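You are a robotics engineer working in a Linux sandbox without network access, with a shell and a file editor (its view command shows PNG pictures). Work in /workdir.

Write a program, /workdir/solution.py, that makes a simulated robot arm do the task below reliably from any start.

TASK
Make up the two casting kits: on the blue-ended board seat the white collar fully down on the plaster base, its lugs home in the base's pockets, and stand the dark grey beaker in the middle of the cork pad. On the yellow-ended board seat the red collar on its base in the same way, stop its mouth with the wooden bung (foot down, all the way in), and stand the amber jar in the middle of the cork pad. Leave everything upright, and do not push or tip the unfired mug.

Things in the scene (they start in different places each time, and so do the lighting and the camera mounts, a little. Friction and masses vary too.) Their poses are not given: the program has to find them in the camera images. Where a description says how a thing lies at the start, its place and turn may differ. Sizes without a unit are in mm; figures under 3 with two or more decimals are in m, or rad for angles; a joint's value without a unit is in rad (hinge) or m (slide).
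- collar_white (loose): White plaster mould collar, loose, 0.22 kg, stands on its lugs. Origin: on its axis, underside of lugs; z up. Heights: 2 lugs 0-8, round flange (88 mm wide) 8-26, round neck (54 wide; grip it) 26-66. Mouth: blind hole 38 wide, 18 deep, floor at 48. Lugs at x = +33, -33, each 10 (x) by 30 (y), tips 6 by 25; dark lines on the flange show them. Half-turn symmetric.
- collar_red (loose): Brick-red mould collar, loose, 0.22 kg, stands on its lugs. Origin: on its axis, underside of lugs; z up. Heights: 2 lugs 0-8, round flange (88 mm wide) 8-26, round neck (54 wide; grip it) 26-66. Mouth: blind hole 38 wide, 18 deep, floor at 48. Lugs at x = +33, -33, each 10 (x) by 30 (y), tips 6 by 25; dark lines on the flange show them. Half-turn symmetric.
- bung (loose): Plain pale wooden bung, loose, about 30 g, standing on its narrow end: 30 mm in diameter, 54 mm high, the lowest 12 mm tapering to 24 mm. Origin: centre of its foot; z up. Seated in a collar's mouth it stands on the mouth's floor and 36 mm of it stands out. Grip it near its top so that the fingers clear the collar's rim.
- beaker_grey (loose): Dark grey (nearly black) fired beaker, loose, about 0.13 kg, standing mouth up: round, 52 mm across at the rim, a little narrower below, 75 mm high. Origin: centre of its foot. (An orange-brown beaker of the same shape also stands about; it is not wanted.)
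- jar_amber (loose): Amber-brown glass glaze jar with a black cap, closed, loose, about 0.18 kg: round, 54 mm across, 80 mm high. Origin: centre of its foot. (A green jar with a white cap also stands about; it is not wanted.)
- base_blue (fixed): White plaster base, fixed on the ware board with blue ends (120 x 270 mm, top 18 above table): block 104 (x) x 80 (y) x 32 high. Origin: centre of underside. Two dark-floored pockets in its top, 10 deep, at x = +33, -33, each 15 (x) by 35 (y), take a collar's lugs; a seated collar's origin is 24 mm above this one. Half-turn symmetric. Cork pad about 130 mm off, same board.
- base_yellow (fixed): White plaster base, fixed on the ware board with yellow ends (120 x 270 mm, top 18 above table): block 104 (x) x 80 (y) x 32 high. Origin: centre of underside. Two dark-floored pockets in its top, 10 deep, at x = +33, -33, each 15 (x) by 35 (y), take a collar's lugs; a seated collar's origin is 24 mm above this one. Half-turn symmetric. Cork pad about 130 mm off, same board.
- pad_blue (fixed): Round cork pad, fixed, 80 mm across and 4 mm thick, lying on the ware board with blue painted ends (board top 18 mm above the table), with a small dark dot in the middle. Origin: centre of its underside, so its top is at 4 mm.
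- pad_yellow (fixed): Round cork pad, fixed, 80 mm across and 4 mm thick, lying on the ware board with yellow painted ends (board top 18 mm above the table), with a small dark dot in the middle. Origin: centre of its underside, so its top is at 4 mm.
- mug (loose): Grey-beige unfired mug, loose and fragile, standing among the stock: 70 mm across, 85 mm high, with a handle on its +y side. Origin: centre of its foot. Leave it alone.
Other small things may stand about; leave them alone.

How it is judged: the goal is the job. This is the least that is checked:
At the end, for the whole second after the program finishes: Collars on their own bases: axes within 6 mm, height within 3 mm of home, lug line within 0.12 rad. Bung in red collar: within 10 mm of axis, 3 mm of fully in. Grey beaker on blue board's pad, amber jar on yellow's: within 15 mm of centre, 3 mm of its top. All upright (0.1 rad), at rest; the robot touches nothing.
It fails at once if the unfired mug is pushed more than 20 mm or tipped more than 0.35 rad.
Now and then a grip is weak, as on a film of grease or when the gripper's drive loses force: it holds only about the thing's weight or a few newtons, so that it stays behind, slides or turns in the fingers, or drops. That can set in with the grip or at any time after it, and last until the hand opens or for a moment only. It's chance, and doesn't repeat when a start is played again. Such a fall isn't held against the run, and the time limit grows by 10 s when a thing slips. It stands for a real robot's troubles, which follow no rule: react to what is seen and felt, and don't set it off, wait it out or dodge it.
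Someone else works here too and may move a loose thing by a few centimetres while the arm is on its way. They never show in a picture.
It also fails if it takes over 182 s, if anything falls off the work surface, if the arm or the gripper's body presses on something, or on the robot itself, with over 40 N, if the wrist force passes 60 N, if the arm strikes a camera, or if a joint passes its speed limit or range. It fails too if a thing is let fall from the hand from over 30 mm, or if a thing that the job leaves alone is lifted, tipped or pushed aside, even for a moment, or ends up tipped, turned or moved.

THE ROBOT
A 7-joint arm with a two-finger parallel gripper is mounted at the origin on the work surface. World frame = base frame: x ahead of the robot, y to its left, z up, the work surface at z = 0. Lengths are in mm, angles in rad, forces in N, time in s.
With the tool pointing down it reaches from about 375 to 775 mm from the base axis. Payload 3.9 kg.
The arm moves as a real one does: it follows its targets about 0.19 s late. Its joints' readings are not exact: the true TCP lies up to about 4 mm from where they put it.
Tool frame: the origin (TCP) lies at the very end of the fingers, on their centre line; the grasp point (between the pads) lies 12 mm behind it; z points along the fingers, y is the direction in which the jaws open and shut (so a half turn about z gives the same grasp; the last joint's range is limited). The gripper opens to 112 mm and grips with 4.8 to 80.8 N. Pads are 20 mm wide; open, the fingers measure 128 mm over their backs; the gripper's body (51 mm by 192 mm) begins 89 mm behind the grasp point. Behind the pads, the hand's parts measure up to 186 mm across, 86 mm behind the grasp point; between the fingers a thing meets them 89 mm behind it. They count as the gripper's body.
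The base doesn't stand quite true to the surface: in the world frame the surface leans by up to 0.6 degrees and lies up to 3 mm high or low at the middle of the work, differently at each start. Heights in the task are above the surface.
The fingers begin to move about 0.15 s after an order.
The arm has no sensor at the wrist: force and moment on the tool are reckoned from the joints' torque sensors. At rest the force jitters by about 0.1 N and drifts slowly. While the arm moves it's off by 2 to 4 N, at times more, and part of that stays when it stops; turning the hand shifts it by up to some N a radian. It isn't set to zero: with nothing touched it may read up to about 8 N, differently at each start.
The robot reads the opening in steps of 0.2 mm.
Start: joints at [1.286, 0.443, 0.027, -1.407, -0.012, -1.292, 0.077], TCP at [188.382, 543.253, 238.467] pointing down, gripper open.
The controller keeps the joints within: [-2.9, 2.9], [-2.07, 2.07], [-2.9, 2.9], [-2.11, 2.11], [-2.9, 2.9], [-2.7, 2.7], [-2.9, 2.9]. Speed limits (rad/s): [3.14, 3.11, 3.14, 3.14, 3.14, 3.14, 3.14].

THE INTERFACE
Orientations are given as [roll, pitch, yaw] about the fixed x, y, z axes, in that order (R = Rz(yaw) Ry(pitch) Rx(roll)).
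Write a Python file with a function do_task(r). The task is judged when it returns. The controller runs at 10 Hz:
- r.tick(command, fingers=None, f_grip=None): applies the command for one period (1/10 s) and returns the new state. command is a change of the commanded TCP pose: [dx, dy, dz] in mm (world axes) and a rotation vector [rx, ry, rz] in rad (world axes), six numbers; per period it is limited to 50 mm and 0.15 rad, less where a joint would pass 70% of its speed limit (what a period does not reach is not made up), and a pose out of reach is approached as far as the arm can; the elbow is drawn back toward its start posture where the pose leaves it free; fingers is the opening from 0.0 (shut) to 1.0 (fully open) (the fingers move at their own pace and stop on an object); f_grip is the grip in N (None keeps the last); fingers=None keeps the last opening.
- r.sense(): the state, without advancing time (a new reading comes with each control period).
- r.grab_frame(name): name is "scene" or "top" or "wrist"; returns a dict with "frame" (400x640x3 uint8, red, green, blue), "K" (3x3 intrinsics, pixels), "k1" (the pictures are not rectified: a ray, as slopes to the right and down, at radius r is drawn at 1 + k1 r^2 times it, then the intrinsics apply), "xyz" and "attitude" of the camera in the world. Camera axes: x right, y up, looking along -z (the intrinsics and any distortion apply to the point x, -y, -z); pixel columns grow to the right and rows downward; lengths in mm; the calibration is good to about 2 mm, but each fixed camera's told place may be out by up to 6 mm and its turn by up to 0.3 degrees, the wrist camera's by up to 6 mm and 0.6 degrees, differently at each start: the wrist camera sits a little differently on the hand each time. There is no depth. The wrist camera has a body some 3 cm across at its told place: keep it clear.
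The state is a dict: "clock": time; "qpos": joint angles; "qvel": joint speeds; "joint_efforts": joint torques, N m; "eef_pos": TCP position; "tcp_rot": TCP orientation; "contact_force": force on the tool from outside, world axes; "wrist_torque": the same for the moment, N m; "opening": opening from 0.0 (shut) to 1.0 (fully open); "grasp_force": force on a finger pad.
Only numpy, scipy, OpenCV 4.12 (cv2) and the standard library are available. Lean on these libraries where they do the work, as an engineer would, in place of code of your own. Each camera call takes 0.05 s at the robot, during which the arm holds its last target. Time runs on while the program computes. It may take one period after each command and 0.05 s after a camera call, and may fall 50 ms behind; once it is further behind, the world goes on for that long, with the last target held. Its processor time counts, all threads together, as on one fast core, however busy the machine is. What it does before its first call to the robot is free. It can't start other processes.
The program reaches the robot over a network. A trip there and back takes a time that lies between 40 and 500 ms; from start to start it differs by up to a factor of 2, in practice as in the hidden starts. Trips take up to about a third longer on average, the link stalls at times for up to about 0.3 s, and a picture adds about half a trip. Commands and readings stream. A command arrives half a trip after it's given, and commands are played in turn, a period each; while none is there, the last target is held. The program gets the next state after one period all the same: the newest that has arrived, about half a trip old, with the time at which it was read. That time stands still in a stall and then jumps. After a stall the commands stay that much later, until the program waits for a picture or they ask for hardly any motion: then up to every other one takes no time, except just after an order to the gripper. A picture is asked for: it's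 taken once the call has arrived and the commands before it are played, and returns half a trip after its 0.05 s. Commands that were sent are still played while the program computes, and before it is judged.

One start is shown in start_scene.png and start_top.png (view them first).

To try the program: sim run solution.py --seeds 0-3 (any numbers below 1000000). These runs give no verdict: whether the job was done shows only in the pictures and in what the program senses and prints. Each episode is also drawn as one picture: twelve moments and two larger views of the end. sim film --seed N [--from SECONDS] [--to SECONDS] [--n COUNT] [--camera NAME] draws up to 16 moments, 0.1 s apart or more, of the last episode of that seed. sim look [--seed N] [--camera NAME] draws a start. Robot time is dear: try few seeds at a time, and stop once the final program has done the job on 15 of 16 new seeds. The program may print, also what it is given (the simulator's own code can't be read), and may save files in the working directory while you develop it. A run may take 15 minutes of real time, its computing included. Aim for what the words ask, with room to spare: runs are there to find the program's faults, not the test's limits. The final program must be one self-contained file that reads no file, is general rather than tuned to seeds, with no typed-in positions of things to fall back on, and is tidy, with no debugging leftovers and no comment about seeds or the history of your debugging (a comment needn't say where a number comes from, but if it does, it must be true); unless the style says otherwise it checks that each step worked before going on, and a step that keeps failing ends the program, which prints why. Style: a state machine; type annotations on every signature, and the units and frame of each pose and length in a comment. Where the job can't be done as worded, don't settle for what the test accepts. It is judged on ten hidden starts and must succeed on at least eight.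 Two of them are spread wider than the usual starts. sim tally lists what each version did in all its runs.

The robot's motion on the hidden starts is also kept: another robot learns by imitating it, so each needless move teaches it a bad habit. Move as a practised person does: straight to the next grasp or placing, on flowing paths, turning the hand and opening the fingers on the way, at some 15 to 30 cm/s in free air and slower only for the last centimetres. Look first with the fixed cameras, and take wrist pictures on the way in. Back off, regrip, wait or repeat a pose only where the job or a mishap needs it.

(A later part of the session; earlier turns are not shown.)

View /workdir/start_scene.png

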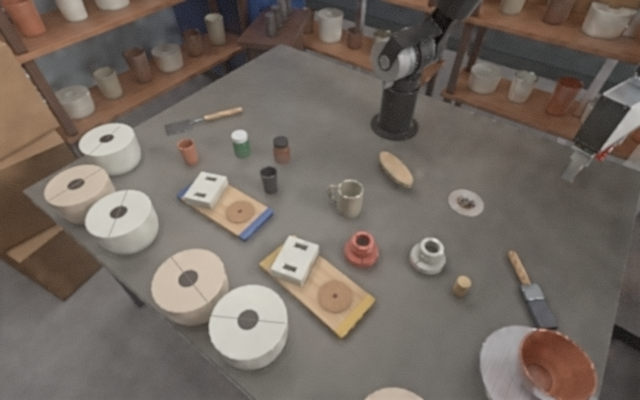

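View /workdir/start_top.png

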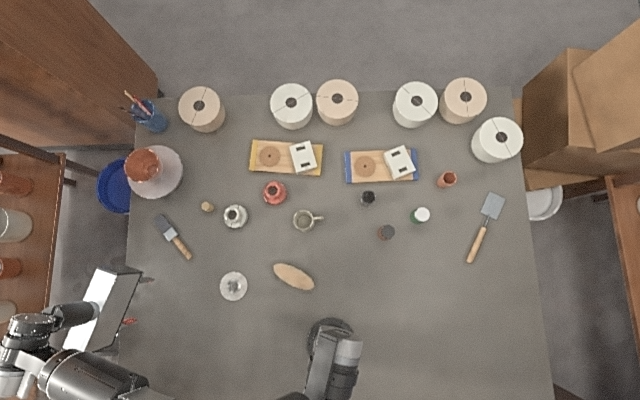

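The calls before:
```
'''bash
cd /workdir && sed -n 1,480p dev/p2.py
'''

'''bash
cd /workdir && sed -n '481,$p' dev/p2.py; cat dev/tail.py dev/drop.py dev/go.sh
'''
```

```text


def with_lug_line(view: View, pose: Array, shape: Shape) -> Array | None:
    """The thing's pose, turned so that its x axis lies along its dark lines; None if it has some and they are unseen."""
    if not shape.lugs:
        return pose
    angle, plainness = find_lug_line(view, pose, shape)
    return pose @ make_pose((0, 0, 0), (0, 0, wrap(angle, np.pi))) if plainness > 0.1 else None


def painted(view: View, shape: Shape, pose: Array) -> float:
    """Share of the thing's side, at that pose, that shows its paint."""
    body = np.vstack([circle(0.7 * shape.profile[0][0], z, 8) for z in np.linspace(8, 0.65 * shape.height, 5)])
    pixels = view.project(apply(pose, body))
    return float(sample(view.paint(shape.paint), pixels[None]).sum() / max(view.shows(pixels).sum(), 1))


def find_upright(view: View, shape: Shape, grid: Grid, z: float, allowed: Array, boards: Array, settled: bool) -> Fit:
    """Find a thing standing at about height z (mm, world frame) on one of the grid's allowed places.

    Unless it is known to be settled flat, it may stand higher or lower and, if it is a collar, lean.
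    """
    scores, allowed = grid.match([view], shape, z, boards), allowed.copy()
    lean = 0.15 if shape.lugs and not settled else 0.003
    best = Fit(np.eye(4), 0.0, 0.0)
    for _ in range(3):
        score, xy = grid.peak(scores, allowed)
        if score < 0.3 or best.support > 0.7:
            break
        fit = fit_edges(view, shape.edges, make_pose((*xy, z)), (4, 4, 2 if settled else 6, lean, lean, 1e-4), 9, shape)
        if not settled:
            fit = fit_edges(view, shape.edges, fit.pose, (3, 3, 4, lean, lean, 1e-4), 2, shape)
        if fit.seen > 0.25 and fit.support > best.support:
            best = fit
        allowed &= grid.distance(xy) > 10
    return best


def lying_pose(shape: Shape, middle: Array, z: float, heading: float, tilt: float) -> Array:
    """Pose of a thing on its side at height z, its middle over a place (mm, world frame), its top toward heading."""
    pose = make_pose((0, 0, 0), (0, np.pi / 2 - tilt, heading))
    pose[:2, 3] = middle - pose[:2, 2] * shape.height / 2
    pose[2, 3] = z - apply(pose, shape.hull)[:, 2].min()
    return pose


def find_fallen(view: View, shape: Shape, grid: Grid, z: float, allowed: Array, boards: Array) -> Fit:
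    """Find a thing lying on its side at height z (mm, world frame) on one of the grid's allowed places."""
    layer = grid.paint([view], shape.paint, z + shape.profile[-1][0]) * ~boards
    radii, heights = np.transpose(shape.profile)
    headings, scores = np.arange(24) * np.pi / 12, []
    for heading in headings:
        along, across = np.moveaxis(grid.offsets(75) @ turn2(heading), -1, 0)
        along = along + shape.height / 2
        beyond = np.maximum.reduce([abs(across) - np.interp(along, heights, radii), heights[0] - along,
                                    along - heights[-1]])
        inside, round_it = ramp(beyond, 0, -grid.step), band(beyond, 0, grid.step, 10, 14)
        scores.append(cv2.filter2D(layer, -1, inside / inside.sum() - round_it / round_it.sum()))
    scores, allowed = np.array(scores), allowed.copy()
    best = Fit(np.eye(4), 0.0, 0.0)
    for _ in range(3):
        score, xy = grid.peak(scores.max(axis=0), allowed)
        if score < 0.25 or best.support > 0.7:
            break
        heading = headings[scores[:, grid.distance(xy) == 0].argmax()]
        for flip, tilt in itertools.product((0, np.pi), shape.side_tilts):
            fit = fit_fallen(view, shape, lying_pose(shape, xy, z, heading + flip, tilt), 7)
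            support = fit.support * min(painted(view, shape, fit.pose) / 0.7, 1)
            if fit.seen > 0.6 and support > best.support:
                best = fit._replace(support=support)
        allowed &= grid.distance(xy) > 25
    return best


# ------------------------------------------------------------------------------------------- the world as known

class Surface:
    """The table's height in the world frame: a plane, fitted to whatever has been measured standing on it."""

    def __init__(self) -> None:
        self.rows = list(np.diag([1 / 4.0, 1 / 0.008, 1 / 0.008]))   # priors on height (mm) and the two slopes
        self.values = [0.0, 0.0, 0.0]

    def add(self, xy: Array, z: float, error: float) -> None:
        """Take in a height z, good to about error, at xy (mm, world frame)."""
        self.rows.append(np.r_[1.0, xy - WORK_CENTRE] / error)
        self.values.append(z / error)

    def height(self, xy: Array) -> float:
        return float(np.r_[1.0, xy - WORK_CENTRE] @ np.linalg.lstsq(self.rows, self.values, rcond=None)[0])


@dataclass(eq=False)
class Site:
    """A base or a pad. A measurement is the better the nearer the hand was, since the joints' errors then cancel."""
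    pose: Array
    is_base: bool
    measured_from: float = np.inf   # mm from the hand when it was best seen as a whole
    pinned_from: float = np.inf     # mm from the hand when its place was best seen, if only by its corners
    free: bool = True

    @property
    def edges(self) -> Edges:
        return BASE_EDGES if self.is_base else PAD_EDGES

    def sighting(self, view: View, hand: Array) -> tuple[float, float]:
        """Its distance (mm) from the TCP at hand (mm, world frame), and the share of it in this view."""
        return (float(np.linalg.norm(hand[:2] - self.pose[:2, 3])),
                float(edges_in_view(view, self.edges, self.pose, None)[1].mean()))


@dataclass(eq=False)
class Thing:
    name: str
    pose: Array
    site: Site | None = None   # where it is to go; None for things that are left alone
    rise: float = 0.0          # mm: its origin's height above the site's origin once it is home
    placed: bool = False
    settled: bool = True       # whether it is known to stand flat on the table
    mishaps: int = 0

    @property
    def shape(self) -> Shape:
        return SHAPES[self.name]

    @property
    def xy(self) -> Array:
        """The place of its middle (mm, world frame)."""
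        return self.pose[:2, 3] + self.pose[:2, 2] * self.shape.height / 2

    @property
    def fallen(self) -> bool:
        return tilt_of(self.pose) > 0.8


class Obstacles(NamedTuple):
    """Upright boxes with rounded corners, one row each (mm and rad, world frame)."""
    centre: Array
    half: Array
    yaw: Array
    rounding: Array
    top: Array

    def gaps(self, xy: Array) -> Array:
        """Level distance (mm) from each place (n, 2; world frame) to each box."""
        dx, dy = np.moveaxis(xy[:, None] - self.centre, -1, 0)
        cos, sin = np.cos(self.yaw), np.sin(self.yaw)
        return np.hypot(np.maximum(abs(cos * dx + sin * dy) - self.half[:, 0], 0),
                        np.maximum(abs(cos * dy - sin * dx) - self.half[:, 1], 0)) - self.rounding

    def near(self, xy: Array, reach: float) -> Obstacles:
        """The boxes within reach of a place (mm, world frame)."""
        return Obstacles(*(column[self.gaps(xy[None])[0] < reach] for column in self))


class World:
    """Where everything is."""

    def __init__(self, views: list[View]) -> None:
        self.surface = Surface()
        self.boards, self.bases, self.pads = {}, {}, {}
        for colour in ("blue", "yellow"):
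            self.boards[colour], base, pad = find_board(views, colour)
            self.bases[colour], self.pads[colour] = Site(base, True), Site(pad, False)
        self.things = self.find_things(views)
        for name, site, rise in (("collar_white", self.bases["blue"], SEAT_Z),
                                 ("collar_red", self.bases["yellow"], SEAT_Z),
                                 ("bung", self.bases["yellow"], SEAT_Z + MOUTH_FLOOR),
                                 ("beaker_grey", self.pads["blue"], PAD_HEIGHT),
                                 ("jar_amber", self.pads["yellow"], PAD_HEIGHT)):
            if name not in self.things:
                raise GiveUp(f"{name} is not to be seen")
            self.things[name].site, self.things[name].rise = site, rise
        self.clutter = self.find_clutter(views)

    def on_board(self, xy: Array, margin: float) -> Array:
        """Whether the places (..., 2; mm, world frame) lie on a board or within margin (mm) of one."""
        return np.any([(abs((xy - board[:2, 3]) @ board[:2, :2]) < np.add(BOARD_HALF, margin)).all(axis=-1)
                       for board in self.boards.values()], axis=0)

    def find_things(self, views: list[View]) -> dict[str, Thing]:
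        """The stock; the things with the most telling colours are found first and keep the others off their places."""
        grid = Grid(WORK_CENTRE, WORK_HALF, 4.0)
        reach, boards = grid.distance(np.zeros(2)), self.on_board(grid.xy, 10)
        allowed = (reach < MAX_REACH + 25) & ~boards
        things = {}
        for name in ("collar_red", "jar_green", "collar_white", "beaker_grey", "beaker_orange", "jar_amber", "bung",
                     "mug"):
            shape = SHAPES[name]
            nearest = MIN_REACH - (25 if shape.edges else 100)
            score, xy = grid.peak(grid.match(views, shape, 0.0, boards), allowed & (reach > nearest))
            if score > 0.25:
                things[name] = Thing(name, make_pose((*xy, 0)))
                allowed &= grid.distance(xy) > shape.radius + 20
        return things

    def find_clutter(self, views: list[View]) -> Array:
        """Rows of x, y and top (mm, world frame) for whatever else both fixed cameras show standing on the table."""
        masks = [cv2.morphologyEx(view.paint("anything"), cv2.MORPH_CLOSE, np.ones((7, 7))) for view in views]
        known = [apply(thing.pose, thing.shape.hull) for thing in self.things.values()]
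        known += [apply(board, corners((-66, 66), (-138, 138), (0, BOARD_TOP + BASE_HEIGHT)))
                  for board in self.boards.values()]
        unknown = [mask.copy() for mask in masks]
        for (view, mask), points in itertools.product(zip(views, unknown), known):
            view.cover(mask, points, 3)
        grid = Grid(WORK_CENTRE, WORK_HALF, 12.0)

        def filled(images: list[Array], z: float) -> Array:
            return np.all([grid.level(view, image, z) > 0.5 for view, image in zip(views, images)], axis=0)

        tops, standing = np.zeros(grid.xy.shape[:2]), ~self.on_board(grid.xy, 10)
        for z in np.arange(20.0, 221.0, 20.0):
            standing &= filled(masks, z)
            tops[standing & filled(unknown, z)] = z + 10
        return np.c_[grid.xy[tops > 0], tops[tops > 0]]

    def obstacles(self, without: Thing | None) -> Obstacles:
        """Everything on the table but one thing."""
        rows = [(x, y, 0, 0, 0, 10, top) for x, y, top in self.clutter]
        for thing in self.things.values():
            if thing is not without:
                shape, axis = thing.shape, thing.pose[:3, 2]
                rows.append((*thing.xy, np.hypot(*axis[:2]) * shape.height / 2, 0, np.arctan2(axis[1], axis[0]),
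                             shape.radius + MUG_HANDLE * (thing.name == "mug"),
                             apply(thing.pose, shape.hull)[:, 2].max()))
        for colour, board in self.boards.items():
            base, pad = self.bases[colour].pose, self.pads[colour].pose
            top = self.surface.height(board[:2, 3]) + BOARD_TOP
            along = pad[:2, 3] - base[:2, 3]
            rows += [(*(base[:2, 3] + along / 2), *BOARD_HALF[::-1], np.arctan2(along[1], along[0]), 2, top),
                     (*base[:2, 3], 52, 40, yaw_of(base), 1, top + BASE_HEIGHT),
                     (*pad[:2, 3], 0, 0, 0, 40, top + PAD_HEIGHT)]
        table = np.array(rows)
        return Obstacles(table[:, :2], table[:, 2:4], *table[:, 4:].T)

    def home(self, thing: Thing) -> Array:
        """The pose in which the thing belongs."""
        pose = raised(thing.site.pose, thing.rise)
        if thing.name == "bung":
            pose[:2, 3] = self.things["collar_red"].xy
        if not thing.site.is_base:
            pose[2, 3] = self.surface.height(pose[:2, 3]) + BOARD_TOP + thing.rise
        return pose

    def measure_sites(self, view: View, hand: Array) -> None:
        """Improve the free bases and pads from a wrist picture taken with the TCP at hand (mm, world frame)."""
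        for site in (*self.bases.values(), *self.pads.values()):
            distance, share = site.sighting(view, hand)
            whole = share > WHOLE and distance < min(site.measured_from + 20, 400)
            glimpse = site.is_base and site.measured_from < np.inf and distance < min(site.pinned_from, CLOSE)
            if not site.free or not (whole or glimpse):
                continue
            guess = site.pose.copy()
            if whole:
                guess[2, 3] = self.surface.height(guess[:2, 3]) + BOARD_TOP
            spread = (6, 6, 5, 0.003, 0.003, 0.1) if whole and site.is_base else (6, 6, 0.3, 1e-4, 1e-4, 0.004)
            fit = fit_edges(view, site.edges, guess, spread, 14 if site.measured_from == np.inf else 9)
            DEBUG("site", site.is_base, whole, distance, fit.pose[:3, 3], yaw_of(fit.pose), fit[1:])
            if fit.support < 0.7:
                continue
            site.pose, site.pinned_from = levelled(fit.pose), distance
            if whole:
                site.measured_from = distance
                if site.is_base:
                    self.surface.add(fit.pose[:2, 3], fit.pose[2, 3] - BOARD_TOP, 0.5 + distance / 150)

    def measure_standing(self, view: View, thing: Thing) -> Fit:
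        """Find an upright thing in a wrist picture, within a few centimetres of where it is thought to be."""
        grid = Grid(thing.xy, 135, 3.0)
        z = self.surface.height(thing.xy) if thing.settled else thing.pose[2, 3]
        boards = self.on_board(grid.xy, 8) & thing.settled
        return find_upright(view, thing.shape, grid, z, (grid.distance(thing.xy) < 65) & ~boards, boards, thing.settled)

    def follow_neighbours(self, view: View, of: Thing) -> None:
        """Notice, in a wrist picture, which of the things standing round one thing have been moved."""
        for thing in self.things.values():
            if (thing is of or not thing.settled or np.linalg.norm(thing.xy - of.xy) > 150
                    or not view.shows(view.project(apply(thing.pose, thing.shape.hull))).all()):
                continue
            grid = Grid(thing.xy, 120, 4.0)
            scores = grid.match([view], thing.shape, thing.pose[2, 3], self.on_board(grid.xy, 8))
            score, xy = grid.peak(scores, grid.distance(thing.xy) < 50)
            if score > max(grid.peak(scores, grid.distance(thing.xy) < 8)[0] + 0.15, 0.5):
                DEBUG("neighbour", thing.name, thing.xy, xy, score)
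                thing.pose[:2, 3] = xy

    def look_for(self, view: View, thing: Thing, centre: Array, radius: float) -> Fit:
        """Find a thing, standing or lying, in a wrist picture within radius of centre (mm, world frame)."""
        grid, table = Grid(centre, radius + 75, 4.0), self.surface.height(centre)
        allowed = grid.distance(centre) < radius
        for other in self.things.values():
            if other is not thing and np.linalg.norm(other.xy - centre) < radius + 100:
                view.cover(view.clear, apply(other.pose, other.shape.hull * (0.8, 0.8, 1)), 0)
        shape, by_board, nowhere = thing.shape, allowed & self.on_board(grid.xy, 30), np.zeros_like(allowed)
        boards = self.on_board(grid.xy, 4) if shape.paint == "wood" else nowhere
        fits = [find_upright(view, shape, grid, table, allowed & ~boards, boards, False),
                find_fallen(view, shape, grid, table, allowed & ~self.on_board(grid.xy, -5), boards)]
        if shape.paint != "wood":
            fits += [find_upright(view, shape, grid, table + z, by_board, nowhere, False) for z in (BOARD_TOP, 45)]
            fits.append(find_fallen(view, shape, grid, table + BOARD_TOP, allowed & self.on_board(grid.xy, 0), nowhere))
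        DEBUG("look_for", [(round(fit.seen, 2), round(fit.support, 2)) for fit in fits])
        return max(fits, key=lambda fit: fit.support * min(fit.seen / 0.6, 1))


WHOLE = 0.6     # share of a site that must be in view to measure it as a whole
CLOSE = 60.0    # mm from the hand within which the joints' errors hardly matter


# ------------------------------------------------------------------------------------------------------ motion

PERIOD = 0.1                          # s
MIN_REACH, MAX_REACH = 375.0, 775.0   # mm from the base axis
SHOULDER = np.array([0, 0, 277.0])    # mm, world frame
WRIST = np.array([0, 0, -351.0])      # mm, tool frame
ARM_SPAN = (432.0, 830.0)             # mm from shoulder to wrist, between the elbow's stop and a straight arm
SPEED, ACCELERATION = 270.0, 750.0    # mm/s, mm/s^2
TURN_LEVER = 250.0                    # mm/rad: a turn is timed like a move of this length
HEADROOM = 18.0                       # mm kept above whatever is passed over
SIDE_ROOM, WIDE_BERTH = 10.0, 40.0    # mm kept beside things at the ends of a move, and on the way
GRIP = 14.0                           # N: firm enough to carry, and a thing slides before the arm can press it hard
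JAW_ROOM = 30.0                       # mm by which the jaws open wider than a thing
UNUSABLE = 50.0                       # cost from which a hand pose cannot be used


def pointing_down(xyz: Any, yaw: float, pitch: float = 0.0) -> Array:
    """TCP pose at xyz (mm, world frame) with the camera toward yaw; pitch (rad) leans the wrist that way too."""
    return make_pose(xyz, (np.pi, pitch, yaw))


def progress(distance: float, speed: float = SPEED, periods: int = 2) -> Array:
    """Share of a move of that distance (mm) done after each period: speed up, cruise (mm/s), slow down."""
    speed = min(speed, np.sqrt(distance * ACCELERATION)) + 1e-6
    speeding_up = max(speed / ACCELERATION / PERIOD, 1.0)
    count = max(int(np.ceil(distance / speed / PERIOD + speeding_up - 0.3)), periods)
    times = np.arange(count) + 0.5
    pace = np.minimum(np.minimum(times, count - times), speeding_up)
    return np.cumsum(pace) / pace.sum()


def difference(start: Array, goal: Array) -> Array:
    """Shift (mm) and rotation vector (rad), in world axes, from one pose to another."""
    return np.r_[goal[:3, 3] - start[:3, 3], Rotation.from_matrix(goal[:3, :3] @ start[:3, :3].T).as_rotvec()]


def hand_points(opening: float) -> Array:
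    """Points (mm, tool frame) on the fingers at that opening (mm), the gripper's body, the camera and the wrist."""
    half = opening / 2
    fingers = [(x, side * y, z) for side in (-1, 1) for z, width, outer in ((0, 10, 9), (-25, 10, 9), (-50, 15, 18))
               for x in (-width, 0, width) for y in (half, half + outer)]
    body = itertools.product((-26, 26), np.linspace(-96, 96, 9), (-98, -160))
    return np.vstack([fingers, list(body), corners((50, 85), (-5, 30), (-172, -205)), circle(55, -210, 8),
                      circle(65, -280, 8), circle(75, -351, 8)])


def pose_cost(obstacles: Obstacles, tcp: Array, opening: float, current: Array) -> float:
    """How ill a TCP pose suits: for lack of room at that opening (mm), for reach, and for turning from current."""
    points = apply(tcp, hand_points(opening))
    points = points[points[:, 2] < obstacles.top.max(initial=0) + 4]
    gap = np.min(obstacles.gaps(points[:, :2]), where=points[:, 2:] < obstacles.top + 4, initial=np.inf)
    span = np.linalg.norm(apply(tcp, WRIST) - SHOULDER)
    swing = wrap(yaw_of(tcp) - bearing(tcp))
    unusable = sum((gap < 1, 2 * (not ARM_SPAN[0] < span < ARM_SPAN[1]), 2 * (abs(swing) > 2.4)))
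    return float(UNUSABLE * unusable + (max(28 - gap, 0) / 10) ** 2 + 0.35 * swing ** 2
                 + 0.3 * np.linalg.norm(difference(current, tcp)[3:]))


def safe_heights(obstacles: Obstacles, path: Array, opening: float, load: tuple[float, float]) -> Array:
    """Least TCP height at each place (n, 2) of a path; load: radius of the held thing, and how far it hangs (mm)."""
    gaps = obstacles.gaps(path)
    passed = gaps < np.minimum(gaps[0], gaps[-1]) - 3   # nearer on the way than at either end
    gaps -= np.where(passed, WIDE_BERTH, SIDE_ROOM)
    parts = ((opening / 2 + 11, 0), (opening / 2 + 22, -48), (100, -95), load)
    return HEADROOM + np.max([np.where(gaps < radius, obstacles.top, 0).max(axis=1) + hang
                              for radius, hang in parts], axis=0)


def route(start: Array, goal: Array, heights: Callable[[Array], Array], lift: float) -> Array:
    """Commands (n, 6) that take the TCP up, across and down in one arc, overlapped as far as safe heights allow.

    It rises by lift (mm) before it moves sideways, and ends over the goal, no lower than is safe there.
    """
    here, there, turn = start[:2, 3], goal[:2, 3], difference(start, goal)[3:]
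    wrist_turn = wrap(yaw_of(goal) - bearing(goal)) - wrap(yaw_of(start) - bearing(start))
    if abs(wrist_turn + bearing(goal) - bearing(start)) > np.pi:   # the short way would pass the last joint's stop
        turn *= 1 - 2 * np.pi / np.linalg.norm(turn)
    lever = TURN_LEVER * (1 + np.hypot(*turn[:2]) / max(np.linalg.norm(turn), 0.5))   # tilting swings the whole arm
    share = np.r_[0, progress(max(np.linalg.norm(there - here), np.linalg.norm(turn) * lever))][:, None]
    path = here + share * (there - here)
    bulge = min(MIN_REACH + 40, np.linalg.norm(here), np.linalg.norm(there)) - np.linalg.norm(path, axis=1).min()
    path += 5 * share * (1 - share) * max(bulge, 0) * (here + there) / np.linalg.norm(here + there)
    floor = heights(path)
    end_z = max(goal[2, 3], floor[-1])
    under_way = np.linalg.norm(path - here, axis=1) + share[:, 0] * np.hypot(*turn[:2]) * 100 > 2
    floor = np.where(under_way, np.maximum(floor, min(start[2, 3] + lift, end_z)), -np.inf)
    top = max(floor.max(), start[2, 3] + lift, end_z)
    up = np.r_[0, progress(top - start[2, 3], 0.8 * SPEED)] * (top - start[2, 3])
    down = np.r_[0, progress(top - end_z, 0.6 * SPEED)] * (top - end_z)

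    def held(series: Array, times: Array) -> Array:
        return series[np.clip(times, 0, len(series) - 1)]

    across = np.arange(len(path))
    wait = next(n for n in itertools.count() if (start[2, 3] + held(up, across + n) >= floor - 0.01).all())
    sink = next(n for n in itertools.count(max(wait + len(path) - len(down) - 1, 0))
                if (start[2, 3] + held(up, across + wait) - held(down, across + wait - n) >= floor - 0.01).all())
    times = np.arange(max(wait + len(path), len(up), (sink + len(down)) * (down[-1] > 0)))
    return np.diff(np.c_[held(path, times - wait), held(up, times) - held(down, times - sink),
                         held(share, times - wait) * turn], axis=0)


def never() -> bool:
    return False


class Arm:
    """The robot, with a plan of coming commands onto which further moves can be laid."""

    def __init__(self, robot: Any) -> None:
        self.robot = robot
        self.state = robot.sense()
        self.target = self.tcp          # the commanded TCP pose
        self.plan = np.zeros((0, 6))    # mm and rad per period, world axes
        self.jaws = FULL_OPENING        # mm, as ordered
        self.grip = GRIP                # N, as ordered

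    @property
    def tcp(self) -> Array:
        """The TCP's pose as last read."""
        return make_pose(self.state["eef_pos"], self.state["tcp_rot"])

    @property
    def opening(self) -> float:
        """mm between the pads as last read."""
        return self.state["opening"] * FULL_OPENING

    @property
    def push(self) -> float:
        """Upward force on the tool as last read (N, with an unknown offset)."""
        return float(self.state["contact_force"][2])

    @property
    def end(self) -> Array:
        """The commanded TCP pose once the plan has been played."""
        return self.ahead()[-1]

    def ahead(self) -> list[Array]:
        """The commanded TCP pose now and after each planned period."""
        return list(itertools.accumulate(self.plan, lambda pose, step: turned(pose, step, pose[:3, 3]),
                                         initial=self.target))

    def add(self, steps: Array, delay: int = 0) -> None:
        """Lay commands onto the plan, beginning after delay periods."""
        delay = max(delay, 0)
        self.plan = np.pad(self.plan, ((0, max(delay + len(steps) - len(self.plan), 0)), (0, 0)))
        self.plan[delay:delay + len(steps)] += steps

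    def nudge(self, up: float) -> None:
        """Add a vertical step (mm) to the next period."""
        self.add(np.array([[0, 0, up, 0, 0, 0]]))

    def steer(self, goal: Array, speed: float = SPEED, delay: int = 0, periods: int = 2) -> None:
        """Bend the plan, by a straight move at speed (mm/s), so that it ends at that TCP pose."""
        change = difference(self.end, goal)
        distance = max(np.linalg.norm(change[:3]), np.linalg.norm(change[3:]) * TURN_LEVER)
        self.add(np.diff(progress(distance, speed, periods), prepend=0)[:, None] * change, delay)

    def steer_over(self, goal: Array, periods: int = 3) -> None:
        """Bend the plan so that it ends straight above or below that TCP pose."""
        self.steer(raised(goal, self.end[2, 3] - goal[2, 3]), periods=periods)

    def brake(self) -> None:
        self.plan = self.plan[:1] / 2

    def tick(self) -> None:
        """One period: the next planned command, or hold."""
        step, self.plan = self.plan[:1].sum(axis=0), self.plan[1:]
        self.state = self.robot.tick(step, fingers=self.jaws / FULL_OPENING, f_grip=self.grip)
        self.target = turned(self.target, step, self.target[:3, 3])

    def run(self, leave: int = 0, stop: Callable[[], bool] = never) -> bool:
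```

```text
        """Play the plan until only `leave` periods remain; brake and return False if stop() comes true first."""
        while len(self.plan) > leave:
            self.tick()
            if stop():
                self.brake()
                return False
        return True

    def wait_for(self, done: Callable[[], bool], periods: int) -> bool:
        for _ in range(periods):
            if done():
                return True
            self.tick()
        return done()

    def arrived(self) -> bool:
        miss = difference(self.tcp, self.target)
        return bool(np.linalg.norm(miss[:3]) < 4 and np.linalg.norm(miss[3:]) < 0.03)

    def resync(self) -> None:
        """Come to rest, and accept the pose reached as the commanded one: what a period missed is not made up."""
        self.run()
        if not self.wait_for(self.arrived, 10):
            self.target = self.tcp


class WristCamera:
    def __init__(self, arm: Arm) -> None:
        self.arm = arm
        self.shot = arm.robot.grab_frame("wrist")
        self.told = np.linalg.inv(arm.tcp) @ camera_pose(self.shot)   # camera pose, tool frame
        self.mount = calibrate_mount(self.shot, self.told)            # the same, corrected

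    def masked(self, load: Array | None) -> View:
        """The last picture in the tool frame, with the hand and a load (hull points: mm, tool frame) marked hidden."""
        view, half = View(self.shot, self.mount), self.arm.opening / 2
        for side in (-1, 1):
            view.cover(view.clear, corners((-9, 9), (side * half, side * (half + 9)), (0, -55)), 1)
            view.cover(view.clear, corners((-15, 15), (side * (half + 3), side * (half + 16)), (-52, -100)), 2)
            view.cover(view.clear, corners((-15, 22), (side * half, side * 96), (-98, -104)), 2)
        view.cover(view.clear, corners((-25, 24), (-96, 96), (-105, -170)), 2)
        if load is not None:
            view.cover(view.clear, load, 3)
        return view

    def take(self) -> tuple[View, Array]:
        """A new picture, and the TCP's pose at that moment."""
        self.shot = self.arm.robot.grab_frame("wrist")
        tcp = camera_pose(self.shot) @ np.linalg.inv(self.told)
        view = self.masked(None)
        view.pose = tcp @ self.mount
        return view, tcp

    def rate_plan(self, rating: Callable[[View, Array], float], load: Array | None = None) -> Array:
        """rating(view, TCP position) for a picture asked for after 0, 1, 2, ... periods of the plan."""
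        view, poses, ratings = self.masked(load), self.arm.ahead(), []
        for tcp in poses[:1] + poses[:-1]:   # the arm is about a period behind when the picture is taken
            view.pose = tcp @ self.mount
            ratings.append(rating(view, tcp[:3, 3]))
        return np.array(ratings)


# ------------------------------------------------------------------------------------- grasps for fallen things

class SideGrasp(NamedTuple):
    cost: float
    tcp: Array       # pose
    opening: float   # mm, on the way down
    rights: bool     # whether the thing can be stood up from this grasp, or only be moved


def side_grasps(obstacles: Obstacles, shape: Shape, pose: Array, current: Array, rights: bool) -> SideGrasp:
    """The best grasp on a thing lying at that pose, for a hand now at the pose current.

    To stand it up, the wrist leans over its top, so that a quarter turn leaves the hand leaning the other way.
    """
    axis, centre = pose[:3, 2], apply(pose, np.array([0, 0, shape.hold_z]))
    heading, ground = np.arctan2(axis[1], axis[0]), apply(pose, shape.hull)[:, 2].min()
    obstacles = obstacles.near(centre[:2], 350)
    half_way = tilt_of(pose) / 2
    leans = (half_way, half_way - 0.2, half_way + 0.15) if rights else (0.0, 0.35, -0.35 * (not shape.lugs))
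    holds = [(centre, heading + flip, lean * np.cos(flip), shape.width) for lean in leans for flip in (0, np.pi)]
    if not rights and not shape.lugs:   # by its two ends
        middle = apply(pose, np.array([0, 0, shape.height / 2]))
        holds += [(middle, heading + side * np.pi / 2, 0.0, shape.height) for side in (-1, 1)]
    grasps = []
    for (point, yaw, pitch, width), room, depth in itertools.product(holds, (24, 10), (12, 4)):
        tcp = pointing_down(point, yaw, pitch) @ make_pose((0, 0, depth))
        tcp = raised(tcp, max(ground + 4 + 10 * abs(np.sin(pitch)) - tcp[2, 3], 0))
        cost = pose_cost(obstacles, tcp, width + room, current) + 1.5 * (room < 24) + 1.5 * (depth < 12)
        grasps.append(SideGrasp(cost + 3 * abs(abs(pitch) - half_way * rights), tcp, width + room, rights))
    return min(grasps, key=lambda grasp: grasp.cost)


def put_down_pose(world: World, thing: Thing, grasp: SideGrasp) -> tuple[float, Array]:
    """Cost and pose of the thing on a free spot: upright, or else lying so that it can be stood up next."""
    shape, obstacles = thing.shape, world.obstacles(thing)
    in_hand = np.linalg.inv(grasp.tcp) @ thing.pose
    spots = Grid(WORK_CENTRE, (300, 500), 35.0).xy.reshape(-1, 2)
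    reach = np.linalg.norm(spots, axis=1)
    spots = spots[(reach > 440) & (reach < 700) & (spots[:, 0] > 300)]
    spots = spots[obstacles.gaps(spots).min(axis=1) > shape.radius + (25 if grasp.rights else 45)]
    options = [(np.inf, thing.pose)]
    for xy in sorted(spots, key=lambda spot: np.linalg.norm(spot - thing.xy))[:24]:
        z, near = world.surface.height(xy), obstacles.near(xy, 350)
        if grasp.rights:
            upright = make_pose((*xy, z))
            upright[:3, :3] = levelled(thing.pose)[:3, :3]
            poses = [turned(upright, np.r_[0, 0, 0, 0, 0, spin], upright[:3, 3]) for spin in np.arange(-1.2, 1.3, 0.4)]
        else:
            poses = []
            for side in (-1, 1):   # across the arm, where the wrist can lean either way
                spin = np.arctan2(xy[1], xy[0]) + side * np.pi / 2 - np.arctan2(thing.pose[1, 2], thing.pose[0, 2])
                pose = turned(thing.pose, np.r_[xy - thing.xy, 0, 0, 0, spin], np.r_[thing.xy, 0])
                poses.append(raised(pose, z - apply(pose, shape.hull)[:, 2].min()))
        for pose in poses:
            tcp = pose @ np.linalg.inv(in_hand)
            cost = pose_cost(near, tcp, grasp.opening, grasp.tcp) + np.linalg.norm(xy - thing.xy) / 200
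            if not grasp.rights and cost < UNUSABLE:
                cost += side_grasps(near, shape, pose, tcp, True).cost
            options.append((cost, pose))
    return min(options, key=lambda option: option[0])


# ----------------------------------------------------------------------------------------------- state machine

class State(Enum):
    SET_OFF = auto()     # plan the way to the next thing
    VERIFY = auto()      # on leaving, see that the thing just let go is home
    AIM = auto()         # arrive over the next thing and measure it
    GRASP = auto()
    CARRY = auto()
    ALIGN = auto()       # over the site, measure it and the thing in the hand
    SET_DOWN = auto()
    SEARCH = auto()      # find a thing that is not where it should be
    PICK_FALLEN = auto()
    PUT_FALLEN = auto()
    FINISH = auto()
    DONE = auto()


MAX_MISHAPS = 7          # for any one thing
LOOK_ROOM = 32.0         # mm between the finger tips and a thing's top when it is measured
HOVER = 22.0             # mm above its home at which a thing is aligned
LEAD = 3.8               # mm that the command may run ahead of the arm where contact is expected
TOUCH = 5.0              # N


class Job:
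    """The state machine: each state is a method that returns the next state."""

    def __init__(self, robot: Any) -> None:
        self.arm = Arm(robot)
        self.world = World([View(robot.grab_frame(name)) for name in ("top", "scene")])
        self.camera = WristCamera(self.arm)
        self.queue = self.shortest_order()
        self.unverified: list[Thing] = []   # things let go, or perhaps knocked, that have not been seen home since
        self.suspect: set[Thing] = set()    # things at home near which something fell
        self.in_hand = np.eye(4)            # pose of the held thing, tool frame
        self.held_width = 0.0               # mm between the pads when it was gripped
        self.proud = 0.0                    # mm above its home at which the last thing touched down
        self.second_try = False             # whether the held thing has already been offered to its site
        self.put_down = np.eye(4)           # pose in which a fallen thing is to be put down

    def run(self) -> None:
        state = State.SET_OFF
        while state is not State.DONE:
            state = getattr(self, state.name.lower())()

    # -- bookkeeping

    @property
    def thing(self) -> Thing:
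        return self.queue[0]

    def say(self, message: str) -> None:
        print(f"{self.arm.state['clock']:5.1f} s  {message}")

    def mishap(self, what: str) -> None:
        self.say(f"{self.thing.name} {what}")
        self.thing.mishaps += 1
        if self.thing.mishaps > MAX_MISHAPS:
            raise GiveUp(f"{self.thing.name} went wrong {self.thing.mishaps} times; the last time it {what}")

    def shortest_order(self) -> list[Thing]:
        """The order of work with the least empty travel, the red collar coming before its bung."""
        things = self.world.things

        def travel(order: tuple[Thing, ...]) -> float:
            starts = [self.arm.target[:2, 3]] + [thing.site.pose[:2, 3] for thing in order]
            return sum(float(np.linalg.norm(thing.xy - start)) for thing, start in zip(order, starts))

        orders = itertools.permutations(thing for thing in things.values() if thing.site)
        return list(min((order for order in orders if order.index(things["collar_red"]) < order.index(things["bung"])),
                        key=travel))

    def dropped(self) -> bool:
        return self.arm.opening < self.held_width - 9

    def lost_it(self) -> State:
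        """React to the held thing having left the fingers."""
        thing, place = self.thing, self.arm.tcp[:2, 3]
        self.mishap("slipped out of the fingers")
        self.arm.brake()
        self.arm.jaws = thing.shape.width + JAW_ROOM
        if np.linalg.norm(place - thing.xy) < 25 and not thing.fallen:
            return State.SET_OFF
        thing.pose, thing.settled = make_pose((*place, self.world.surface.height(place))), False
        self.suspect |= {other for other in self.world.things.values()
                         if other.placed and np.linalg.norm(other.xy - place) < 200}
        return State.SEARCH

    # -- poses

    def grasp_pose(self) -> Array:
        """The TCP pose in which to grip the current thing; the hand leans only if it could not reach otherwise."""
        thing, current = self.thing, self.arm.end
        obstacles = self.world.obstacles(thing).near(thing.xy, 150)
        lean = thing.pose @ np.linalg.inv(levelled(thing.pose))
        point = thing.pose[:3, 3] + (0, 0, thing.shape.grip_z)
        yaws = np.r_[yaw_of(current), bearing(thing.pose) + np.arange(-1.65, 1.66, 0.15)]
        best = (np.inf, current)
        for pitch in (0.0, 0.1, -0.1, 0.25, -0.25):
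            poses = [lean @ raised(pointing_down(point, yaw, pitch), 10 * abs(pitch)) for yaw in yaws]
            costs = [pose_cost(obstacles, pose, thing.shape.width + JAW_ROOM, current) for pose in poses]
            if min(costs) < best[0] - UNUSABLE / 2:
                best = (min(costs), poses[int(np.argmin(costs))])
            if best[0] < UNUSABLE:
                break
        if best[0] > 2 * UNUSABLE:
            raise GiveUp(f"{thing.name} is out of reach")
        return best[1]

    def place_pose(self, choose_yaw: bool = False) -> Array:
        """The TCP pose that brings the held thing home: with the best yaw, or else the one nearest to that planned."""
        thing, current = self.thing, self.arm.end
        home = self.world.home(thing)
        tcp = home @ np.linalg.inv(self.in_hand)
        spins = wrap(yaw_of(current) - yaw_of(tcp), np.pi) + np.arange(-1.65, 1.66, 0.15) * choose_yaw
        spins = np.array([0, np.pi]) if thing.shape.lugs else np.r_[spins, spins + np.pi]
        poses = [turned(tcp, np.r_[0, 0, 0, 0, 0, spin], home[:3, 3]) for spin in np.unique(spins)]
        if not choose_yaw:
            return min(poses, key=lambda pose: abs(wrap(yaw_of(pose) - yaw_of(current))))
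        obstacles = self.world.obstacles(thing).near(home[:2, 3], 150)
        return min(poses, key=lambda pose: pose_cost(obstacles, pose, thing.shape.width + JAW_ROOM, current))

    def load_hull(self) -> Array:
        """Points round the held thing (mm, tool frame)."""
        return apply(self.in_hand, self.thing.shape.hull)

    # -- actions

    def head_for(self, goal: Array, lift: float = 0.0, holding: bool = False) -> None:
        """Plan an arc to that TCP pose, over everything in the way, rising by lift (mm) first."""
        arm, start = self.arm, self.arm.end
        obstacles = self.world.obstacles(self.thing if holding else None)
        radius, hang = 0.0, 0.0
        if holding:
            offsets = np.vstack([self.load_hull() @ pose[:3, :3].T for pose in (start, goal)])
            radius, hang = np.hypot(*offsets[:, :2].T).max(), 8 * self.thing.shape.lugs - offsets[:, 2].min()
        if min(tilt_of(start), tilt_of(goal)) < np.pi - 0.4:   # a leaning hand reaches far out to the side
            radius, hang = 150.0, max(hang + 10, 15.0)
        opening = max(arm.opening, arm.jaws)
        arm.add(route(start, goal, lambda path: safe_heights(obstacles, path, opening, (radius, hang)), lift),
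                len(arm.plan) - 2)

    def descend_and_grip(self, width: float, grip: float) -> bool:
        """Finish the planned descent and close on the current thing, about width (mm) across, with grip (N)."""
        arm, rest = self.arm, self.arm.push
        if not arm.run(stop=lambda: arm.push - rest > 2.5 * TOUCH):
            arm.steer(raised(arm.tcp, 30))
            self.mishap("was in the fingers' way")
            return False
        opening, arm.jaws, arm.grip = arm.jaws, 0.0, grip
        arm.nudge(0.8)   # the arm is still settling, and would press the gripped thing on the table
        arm.wait_for(lambda: arm.opening < width + 6 and arm.state["grasp_force"] > 0.5 * grip
                     or arm.opening < width - 12, 15)
        DEBUG("grasp", arm.opening, arm.state["grasp_force"], arm.tcp[:3, 3] - arm.target[:3, 3])
        if not arm.arrived() or not width - 12 < arm.opening < width + 6:
            arm.jaws = opening
            arm.resync()
            self.mishap("was not gripped")
            return False
        self.held_width, self.in_hand = arm.opening, np.linalg.inv(arm.tcp) @ self.thing.pose
        return True

    def lower(self, goal: Array, guard: float) -> float:
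        """Lower the held thing toward that TCP pose until it touches, creeping for the last guard mm.

        Returns how far above the pose it touched (mm).
        """
< truncated lines 292-308 >
...L_OPENING)
        arm.tick()
        if not arm.wait_for(lambda: arm.opening > gripped + 0.5, 20):
            raise GiveUp("the fingers do not open")

    def measure_load(self, view: View, tcp: Array) -> None:
        """Update the held thing's pose in the hand from a wrist picture taken at that TCP pose."""
        shape, expected = self.thing.shape, tcp @ self.in_hand
        best = Fit(expected, 0.0, 0.0)
        for slide in (0, 8, 16, 24):
            fit = fit_edges(view, shape.edges, raised(expected, -slide), (1.5, 1.5, 3, 0.003, 0.003, 1e-4), 4, shape)
            if fit.support > best.support + 0.1:
                best = fit
            if best.support > 0.65:
                break
        if shape.lugs and best.support < 0.65:
            fit = fit_edges(view, shape.edges, best.pose, (3, 3, 4, 0.1, 0.1, 1e-4), 8, shape, pivot=tcp[:3, 3])
            best = fit if fit.support > best.support + 0.2 else best
        slid, tipped = expected[2, 3] - best.pose[2, 3], np.linalg.norm(difference(expected, best.pose)[3:5])
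        DEBUG("load", slid, tipped, best[1:])
        if best.support < 0.5:
            return
        if abs(slid) > 5.5 or tipped > 0.05:
            self.say(f"{self.thing.name} has shifted in the fingers")
        else:   # its height is known better from before the grasp
            best = fit_edges(view, shape.edges, expected, (1.5, 1.5, 0.01, 1e-4, 1e-4, 1e-4), 3, shape)
        lined = with_lug_line(view, best.pose, shape)
        spun = lined is not None and abs(wrap(yaw_of(lined) - yaw_of(best.pose))) > 0.07
        self.in_hand = np.linalg.inv(tcp) @ (lined if spun else best.pose)
        DEBUG("in_hand", self.in_hand[:3, 3], spun, best[1:])

    def look_with_load(self) -> None:
        """Take a wrist picture, and measure the held thing and the sites in it."""
        view, tcp = self.camera.take()
        self.measure_load(view, tcp)
        view.cover(view.clear, apply(tcp, self.load_hull()), 3)
        self.world.measure_sites(view, tcp[:3, 3])

    def is_home(self, view: View, thing: Thing) -> bool:
        """Whether this wrist picture shows the thing at home; if so, its place is noted."""
        shape, home = thing.shape, self.world.home(thing)
        fit = fit_edges(view, shape.edges, home, (3, 3, 3, 0.003, 0.003, 1e-4), 7, shape)
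        offset = apply(np.linalg.inv(home), fit.pose[:3, 3])
        lined = with_lug_line(view, fit.pose, shape)
        askew = 0.0 if lined is None else wrap(yaw_of(lined) - yaw_of(home), np.pi)
        DEBUG("verify", offset, askew, fit[1:])
        if shape.lugs:
            good = abs(offset[:2]).max() < 4.5 and abs(askew) < 0.1 and offset[2] + self.proud < 10
        else:
            good = np.hypot(*offset[:2]) < 8 and offset[2] < 8
        if good and fit.support > 0.45:
            thing.pose = make_pose((*fit.pose[:2, 3], home[2, 3]))
            self.say(f"{thing.name} is home")
        return bool(good and fit.support > 0.45)

    # -- states

    def set_off(self) -> State:
        arm = self.arm
        if self.queue:
            thing = self.thing
            look = raised(self.grasp_pose(), thing.shape.height - thing.shape.grip_z + LOOK_ROOM)
            self.head_for(look)
            if arm.end[2, 3] > look[2, 3] + 15:
                arm.steer(look, 0.6 * SPEED, len(arm.plan) - 2)
        elif self.unverified:
            arm.steer(raised(arm.end, 80), 0.7 * SPEED)
        if self.unverified:
            return State.VERIFY
        return State.AIM if self.queue else State.FINISH

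    def verify(self) -> State:
        thing = self.unverified.pop()
        shape, home = thing.shape, self.world.home(thing)

        def in_sight(view: View, hand: Array) -> float:
            return edges_in_view(view, shape.edges, home, shape)[1].mean() * (hand[2] > home[2, 3] + shape.height + 10)

        sight = self.camera.rate_plan(in_sight)
        self.arm.run(leave=len(self.arm.plan) - int(np.argmax(sight > 0.9 * sight.max())))
        view, tcp = self.camera.take()
        if self.is_home(view, thing):
            self.arm.tick()
            self.world.measure_sites(view, tcp[:3, 3])
            return State.AIM if self.queue else State.FINISH
        self.arm.brake()
        self.queue.insert(0, thing)
        thing.placed = False
        self.mishap("is not home")
        return State.SEARCH

    def aim(self) -> State:
        thing, arm, world = self.thing, self.arm, self.world
        arm.run(leave=min(len(arm.plan) - 1, 8))
        arm.jaws = thing.shape.width + JAW_ROOM
        arm.run(leave=1)
        view, tcp = self.camera.take()
        fit = world.measure_standing(view, thing)
        DEBUG("aim", thing.name, thing.pose[:3, 3], fit.pose[:3, 3], fit[1:], tilt_of(fit.pose))
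        if fit.support < 0.55:
            self.mishap("is not where it was expected")
            return State.SEARCH
        shift = np.linalg.norm(fit.pose[:2, 3] - thing.pose[:2, 3])
        pose = levelled(fit.pose) if tilt_of(fit.pose) < 0.06 else fit.pose
        lined = with_lug_line(view, pose, thing.shape)
        thing.pose = pose if lined is None else lined
        if lined is None or fit.seen < 0.5 or np.linalg.norm(thing.xy - tcp[:2, 3]) > 100:
            self.mishap(f"is {shift:.0f} mm from where it was expected and not in full view")
            return State.SET_OFF
        world.follow_neighbours(view, thing)
        grasp = self.grasp_pose()
        sideways = difference(arm.end, grasp)
        arm.steer_over(grasp)
        detour = np.hypot(*sideways[:2]) + 60 * np.linalg.norm(sideways[3:]) > 12
        arm.steer(grasp, 0.55 * SPEED, delay=(len(arm.plan) - 1) * detour)
        arm.tick()
        if thing.settled:
            world.surface.add(thing.xy, thing.pose[2, 3], 2.5)
        world.measure_sites(view, tcp[:3, 3])
        return State.GRASP

    def grasp(self) -> State:
        thing = self.thing
        if not self.descend_and_grip(thing.shape.width, GRIP):
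            return State.SEARCH
        self.in_hand[1, 3] = 0.0   # the jaws have centred it
        self.second_try = False
        return State.CARRY

    def carry(self) -> State:
        thing, arm, site = self.thing, self.arm, self.thing.site
        site.free = thing.name != "bung"
        self.head_for(raised(self.place_pose(choose_yaw=True), HOVER), holding=True,
                      lift=thing.shape.height - thing.shape.grip_z + 8)

        def range_if_whole(view: View, hand: Array) -> float:
            distance, share = site.sighting(view, hand)
            return distance + 150 * (1 - share) if share > WHOLE + 0.15 else np.inf

        if site.free and site.measured_from > 190:
            ranges = self.camera.rate_plan(range_if_whole, self.load_hull())
            if ranges.min() < site.measured_from - 20:
                if not arm.run(len(arm.plan) - int(ranges.argmin()), self.dropped):
                    return self.lost_it()
                self.look_with_load()
                arm.steer_over(self.place_pose(), max(len(arm.plan), 2))
        return State.ALIGN

    def align(self) -> State:
        thing, arm, site = self.thing, self.arm, self.thing.site
        if not arm.run(0, self.dropped):
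            return self.lost_it()
        self.look_with_load()
        if self.dropped():
            return self.lost_it()
        if site.measured_from == np.inf:   # the thing has hidden it all the way: look from farther back
            self.mishap("hides its place")
            hover = raised(self.place_pose(), HOVER)
            self.head_for(hover @ make_pose((-100, 0, -30)), holding=True)
            if not arm.run(0, self.dropped):
                return self.lost_it()
            self.look_with_load()
            self.head_for(raised(self.place_pose(), HOVER), holding=True)
            return State.ALIGN
        return State.SET_DOWN

    def set_down(self) -> State:
        thing, arm = self.thing, self.arm
        goal = self.place_pose()
        arm.steer_over(goal)
        if np.linalg.norm(arm.plan.sum(axis=0) * (1, 1, 1, 60, 60, 60)) > 8:
            arm.run(stop=self.dropped)
        self.proud = self.lower(goal, 10 if thing.shape.lugs else 4)
        if self.dropped():
            return self.lost_it()
        if thing.site.is_base and self.proud > 5.5 and not self.second_try:
            self.mishap(f"touched down {self.proud:.0f} mm high")
            self.second_try, thing.site.pinned_from = True, np.inf
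            arm.steer(raised(goal, HOVER + self.proud), 0.4 * SPEED)
            return State.ALIGN
        self.let_go()
        thing.pose, thing.placed, thing.settled, thing.site.free = self.world.home(thing), True, False, False
        self.unverified.append(self.queue.pop(0))
        return State.SET_OFF

    def search(self) -> State:
        """Look for the current thing from above its last known place, then from ever farther round it."""
        thing, arm, world = self.thing, self.arm, self.world
        thing.settled, self.proud = False, 0.0
        direction, reach = np.arctan2(thing.xy[1], thing.xy[0]), np.linalg.norm(thing.xy)
        vantages = [(direction, np.clip(reach - 50, 420, 700), 210), (direction, 380, 300)]
        vantages += [(angle, 400, 300) for angle in (direction + 0.6, direction - 0.6) if abs(angle) < 1.2]
        for angle, radius, z in vantages:
            self.head_for(pointing_down((radius * np.cos(angle), radius * np.sin(angle), z), angle), lift=10)
            arm.run(leave=len(arm.plan) // 2)
            arm.jaws = FULL_OPENING
            arm.resync()
            view, tcp = self.camera.take()
            if (thing.name != "bung" or world.things["collar_red"].placed) and self.is_home(view, thing):
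                thing.placed, thing.site.free = True, False
                self.queue.pop(0)
                return State.SET_OFF
            fit = world.look_for(view, thing, apply(tcp, np.array([110, 0, 0]))[:2], z + 110)
            if fit.support > 0.6:
                thing.pose = fit.pose
                self.say(f"{thing.name} is found {'lying' if thing.fallen else 'standing'} at {thing.xy.round()}")
                if not thing.fallen:
                    return State.SET_OFF
                if np.linalg.norm(thing.xy) > MAX_REACH + 120:
                    raise GiveUp(f"{thing.name} has rolled out of reach")
                return State.PICK_FALLEN
        raise GiveUp(f"{thing.name} is nowhere to be seen")

    def pick_fallen(self) -> State:
        thing, arm, world = self.thing, self.arm, self.world
        direction = np.arctan2(thing.xy[1], thing.xy[0])
        radius = np.clip(np.linalg.norm(thing.xy) - 30, 400, 760)
        self.head_for(pointing_down((radius * np.cos(direction), radius * np.sin(direction), 130), direction))
        arm.resync()
        fit = world.look_for(self.camera.take()[0], thing, thing.xy, 60)
        if fit.support < 0.5:
            self.mishap("has rolled on")
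            return State.SEARCH
        thing.pose = fit.pose
        if not thing.fallen:
            return State.SET_OFF
        for rights in (True, False):
            grasp = side_grasps(world.obstacles(thing), thing.shape, thing.pose, arm.end, rights)
            cost, self.put_down = put_down_pose(world, thing, grasp) if grasp.cost < UNUSABLE else (np.inf, None)
            DEBUG("side", rights, grasp.cost, cost, grasp.tcp[:3, 3], grasp.opening, thing.pose[:3, 2])
            if cost < UNUSABLE:
                break
        else:
            raise GiveUp(f"{thing.name} lies where the hand cannot take it")
        arm.jaws = grasp.opening
        self.head_for(raised(grasp.tcp, 60))
        arm.resync()
        arm.steer(grasp.tcp, 0.3 * SPEED)
        width = thing.shape.height if abs(grasp.tcp[:3, 1] @ thing.pose[:3, 2]) > 0.5 else thing.shape.width
        return State.PUT_FALLEN if self.descend_and_grip(width, 1.4 * GRIP) else State.SEARCH

    def put_fallen(self) -> State:
        thing, arm = self.thing, self.arm
        goal = self.put_down @ np.linalg.inv(self.in_hand)
        self.head_for(raised(goal, 40), lift=40, holding=True)
        if not arm.run(stop=self.dropped):
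            return self.lost_it()
        arm.resync()
        arm.steer_over(goal)
        self.lower(goal, 10)
        if self.dropped():
            return self.lost_it()
        self.let_go()
        thing.pose = self.put_down
        thing.settled = not thing.fallen
        self.mishap("had to be moved to a free spot" if thing.fallen else "had to be stood up")
        return State.PICK_FALLEN if thing.fallen else State.SET_OFF

    def finish(self) -> State:
        """Look again at whatever may have been knocked, then stop."""
        if self.suspect:
            thing = self.suspect.pop()
            self.head_for(pointing_down(thing.pose[:3, 3] + (0, 0, thing.shape.height + 50), bearing(thing.pose)))
            self.arm.run(leave=1)
            self.unverified.append(thing)
            self.proud = 0.0
            return State.VERIFY
        self.arm.run()
        self.say("both kits are made up")
        return State.DONE


def do_task(r: Any) -> None:
    try:
        Job(r).run()
    except GiveUp as reason:
        print(f"Giving up: {reason}")


import pickle, traceback, time as _t
np.set_printoptions(precision=2, suppress=True, linewidth=200)
_LOG = dict(ticks=[], shots=[], notes=[])
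def DEBUG(*a):
    _LOG['notes'].append((len(_LOG['ticks']), a))
    print('        ', *[np.round(x, 3) if isinstance(x, (float, tuple)) else x for x in a])
class _R:
    def __init__(s, r): s.r = r
    def sense(s): st = s.r.sense(); _LOG.setdefault('s0', st); return st
    def tick(s, c, fingers=None, f_grip=None):
        st = s.r.tick(c, fingers=fingers, f_grip=f_grip); _LOG['ticks'].append((np.array(c), fingers, f_grip, st)); return st
    def grab_frame(s, n):
        f = s.r.grab_frame(n); _LOG['shots'].append((n, len(_LOG['ticks']), f)); return f
_do = do_task
def do_task(r):
    try: _do(_R(r))
    except Exception: print(traceback.format_exc())
    k = '%d' % int(abs(_LOG['shots'][0][2]['xyz'][0]) * 1e4); print('KEY', k)
    pickle.dump(_LOG, open(f'/workdir/data/tmp{k}.pkl', 'wb'))

_rng = np.random.default_rng()
_WHO = set(_rng.choice(['collar_white', 'collar_red', 'bung', 'beaker_grey', 'jar_amber'], 2, replace=False, p=[.14,.14,.18,.27,.27]))
_at = [10**9]
_tick = _R.tick
def _dtick(s, c, fingers=None, f_grip=None):
    n = len(_LOG['ticks'])
    if _at[0] <= n < _at[0] + 2: fingers = (_at[1] + 5) / 112
    return _tick(s, c, fingers, f_grip)
_R.tick = _dtick
_head = Job.head_for
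def _dhead(s, goal, lift=0.0, holding=False):
    _head(s, goal, lift, holding)
    if holding and s.thing.name in _WHO:
        _WHO.discard(s.thing.name); _at[:] = [len(_LOG['ticks']) + int(len(s.arm.plan) * _rng.uniform(0.25, 0.95)), s.held_width]
        print('   (forced drop of', s.thing.name, ')')
Job.head_for = _dhead
#!/bin/bash
cd /workdir; cat dev/p1.py dev/p2.py dev/tail.py > dev/full.py; dev/run.sh dev/full.py $1 r
```

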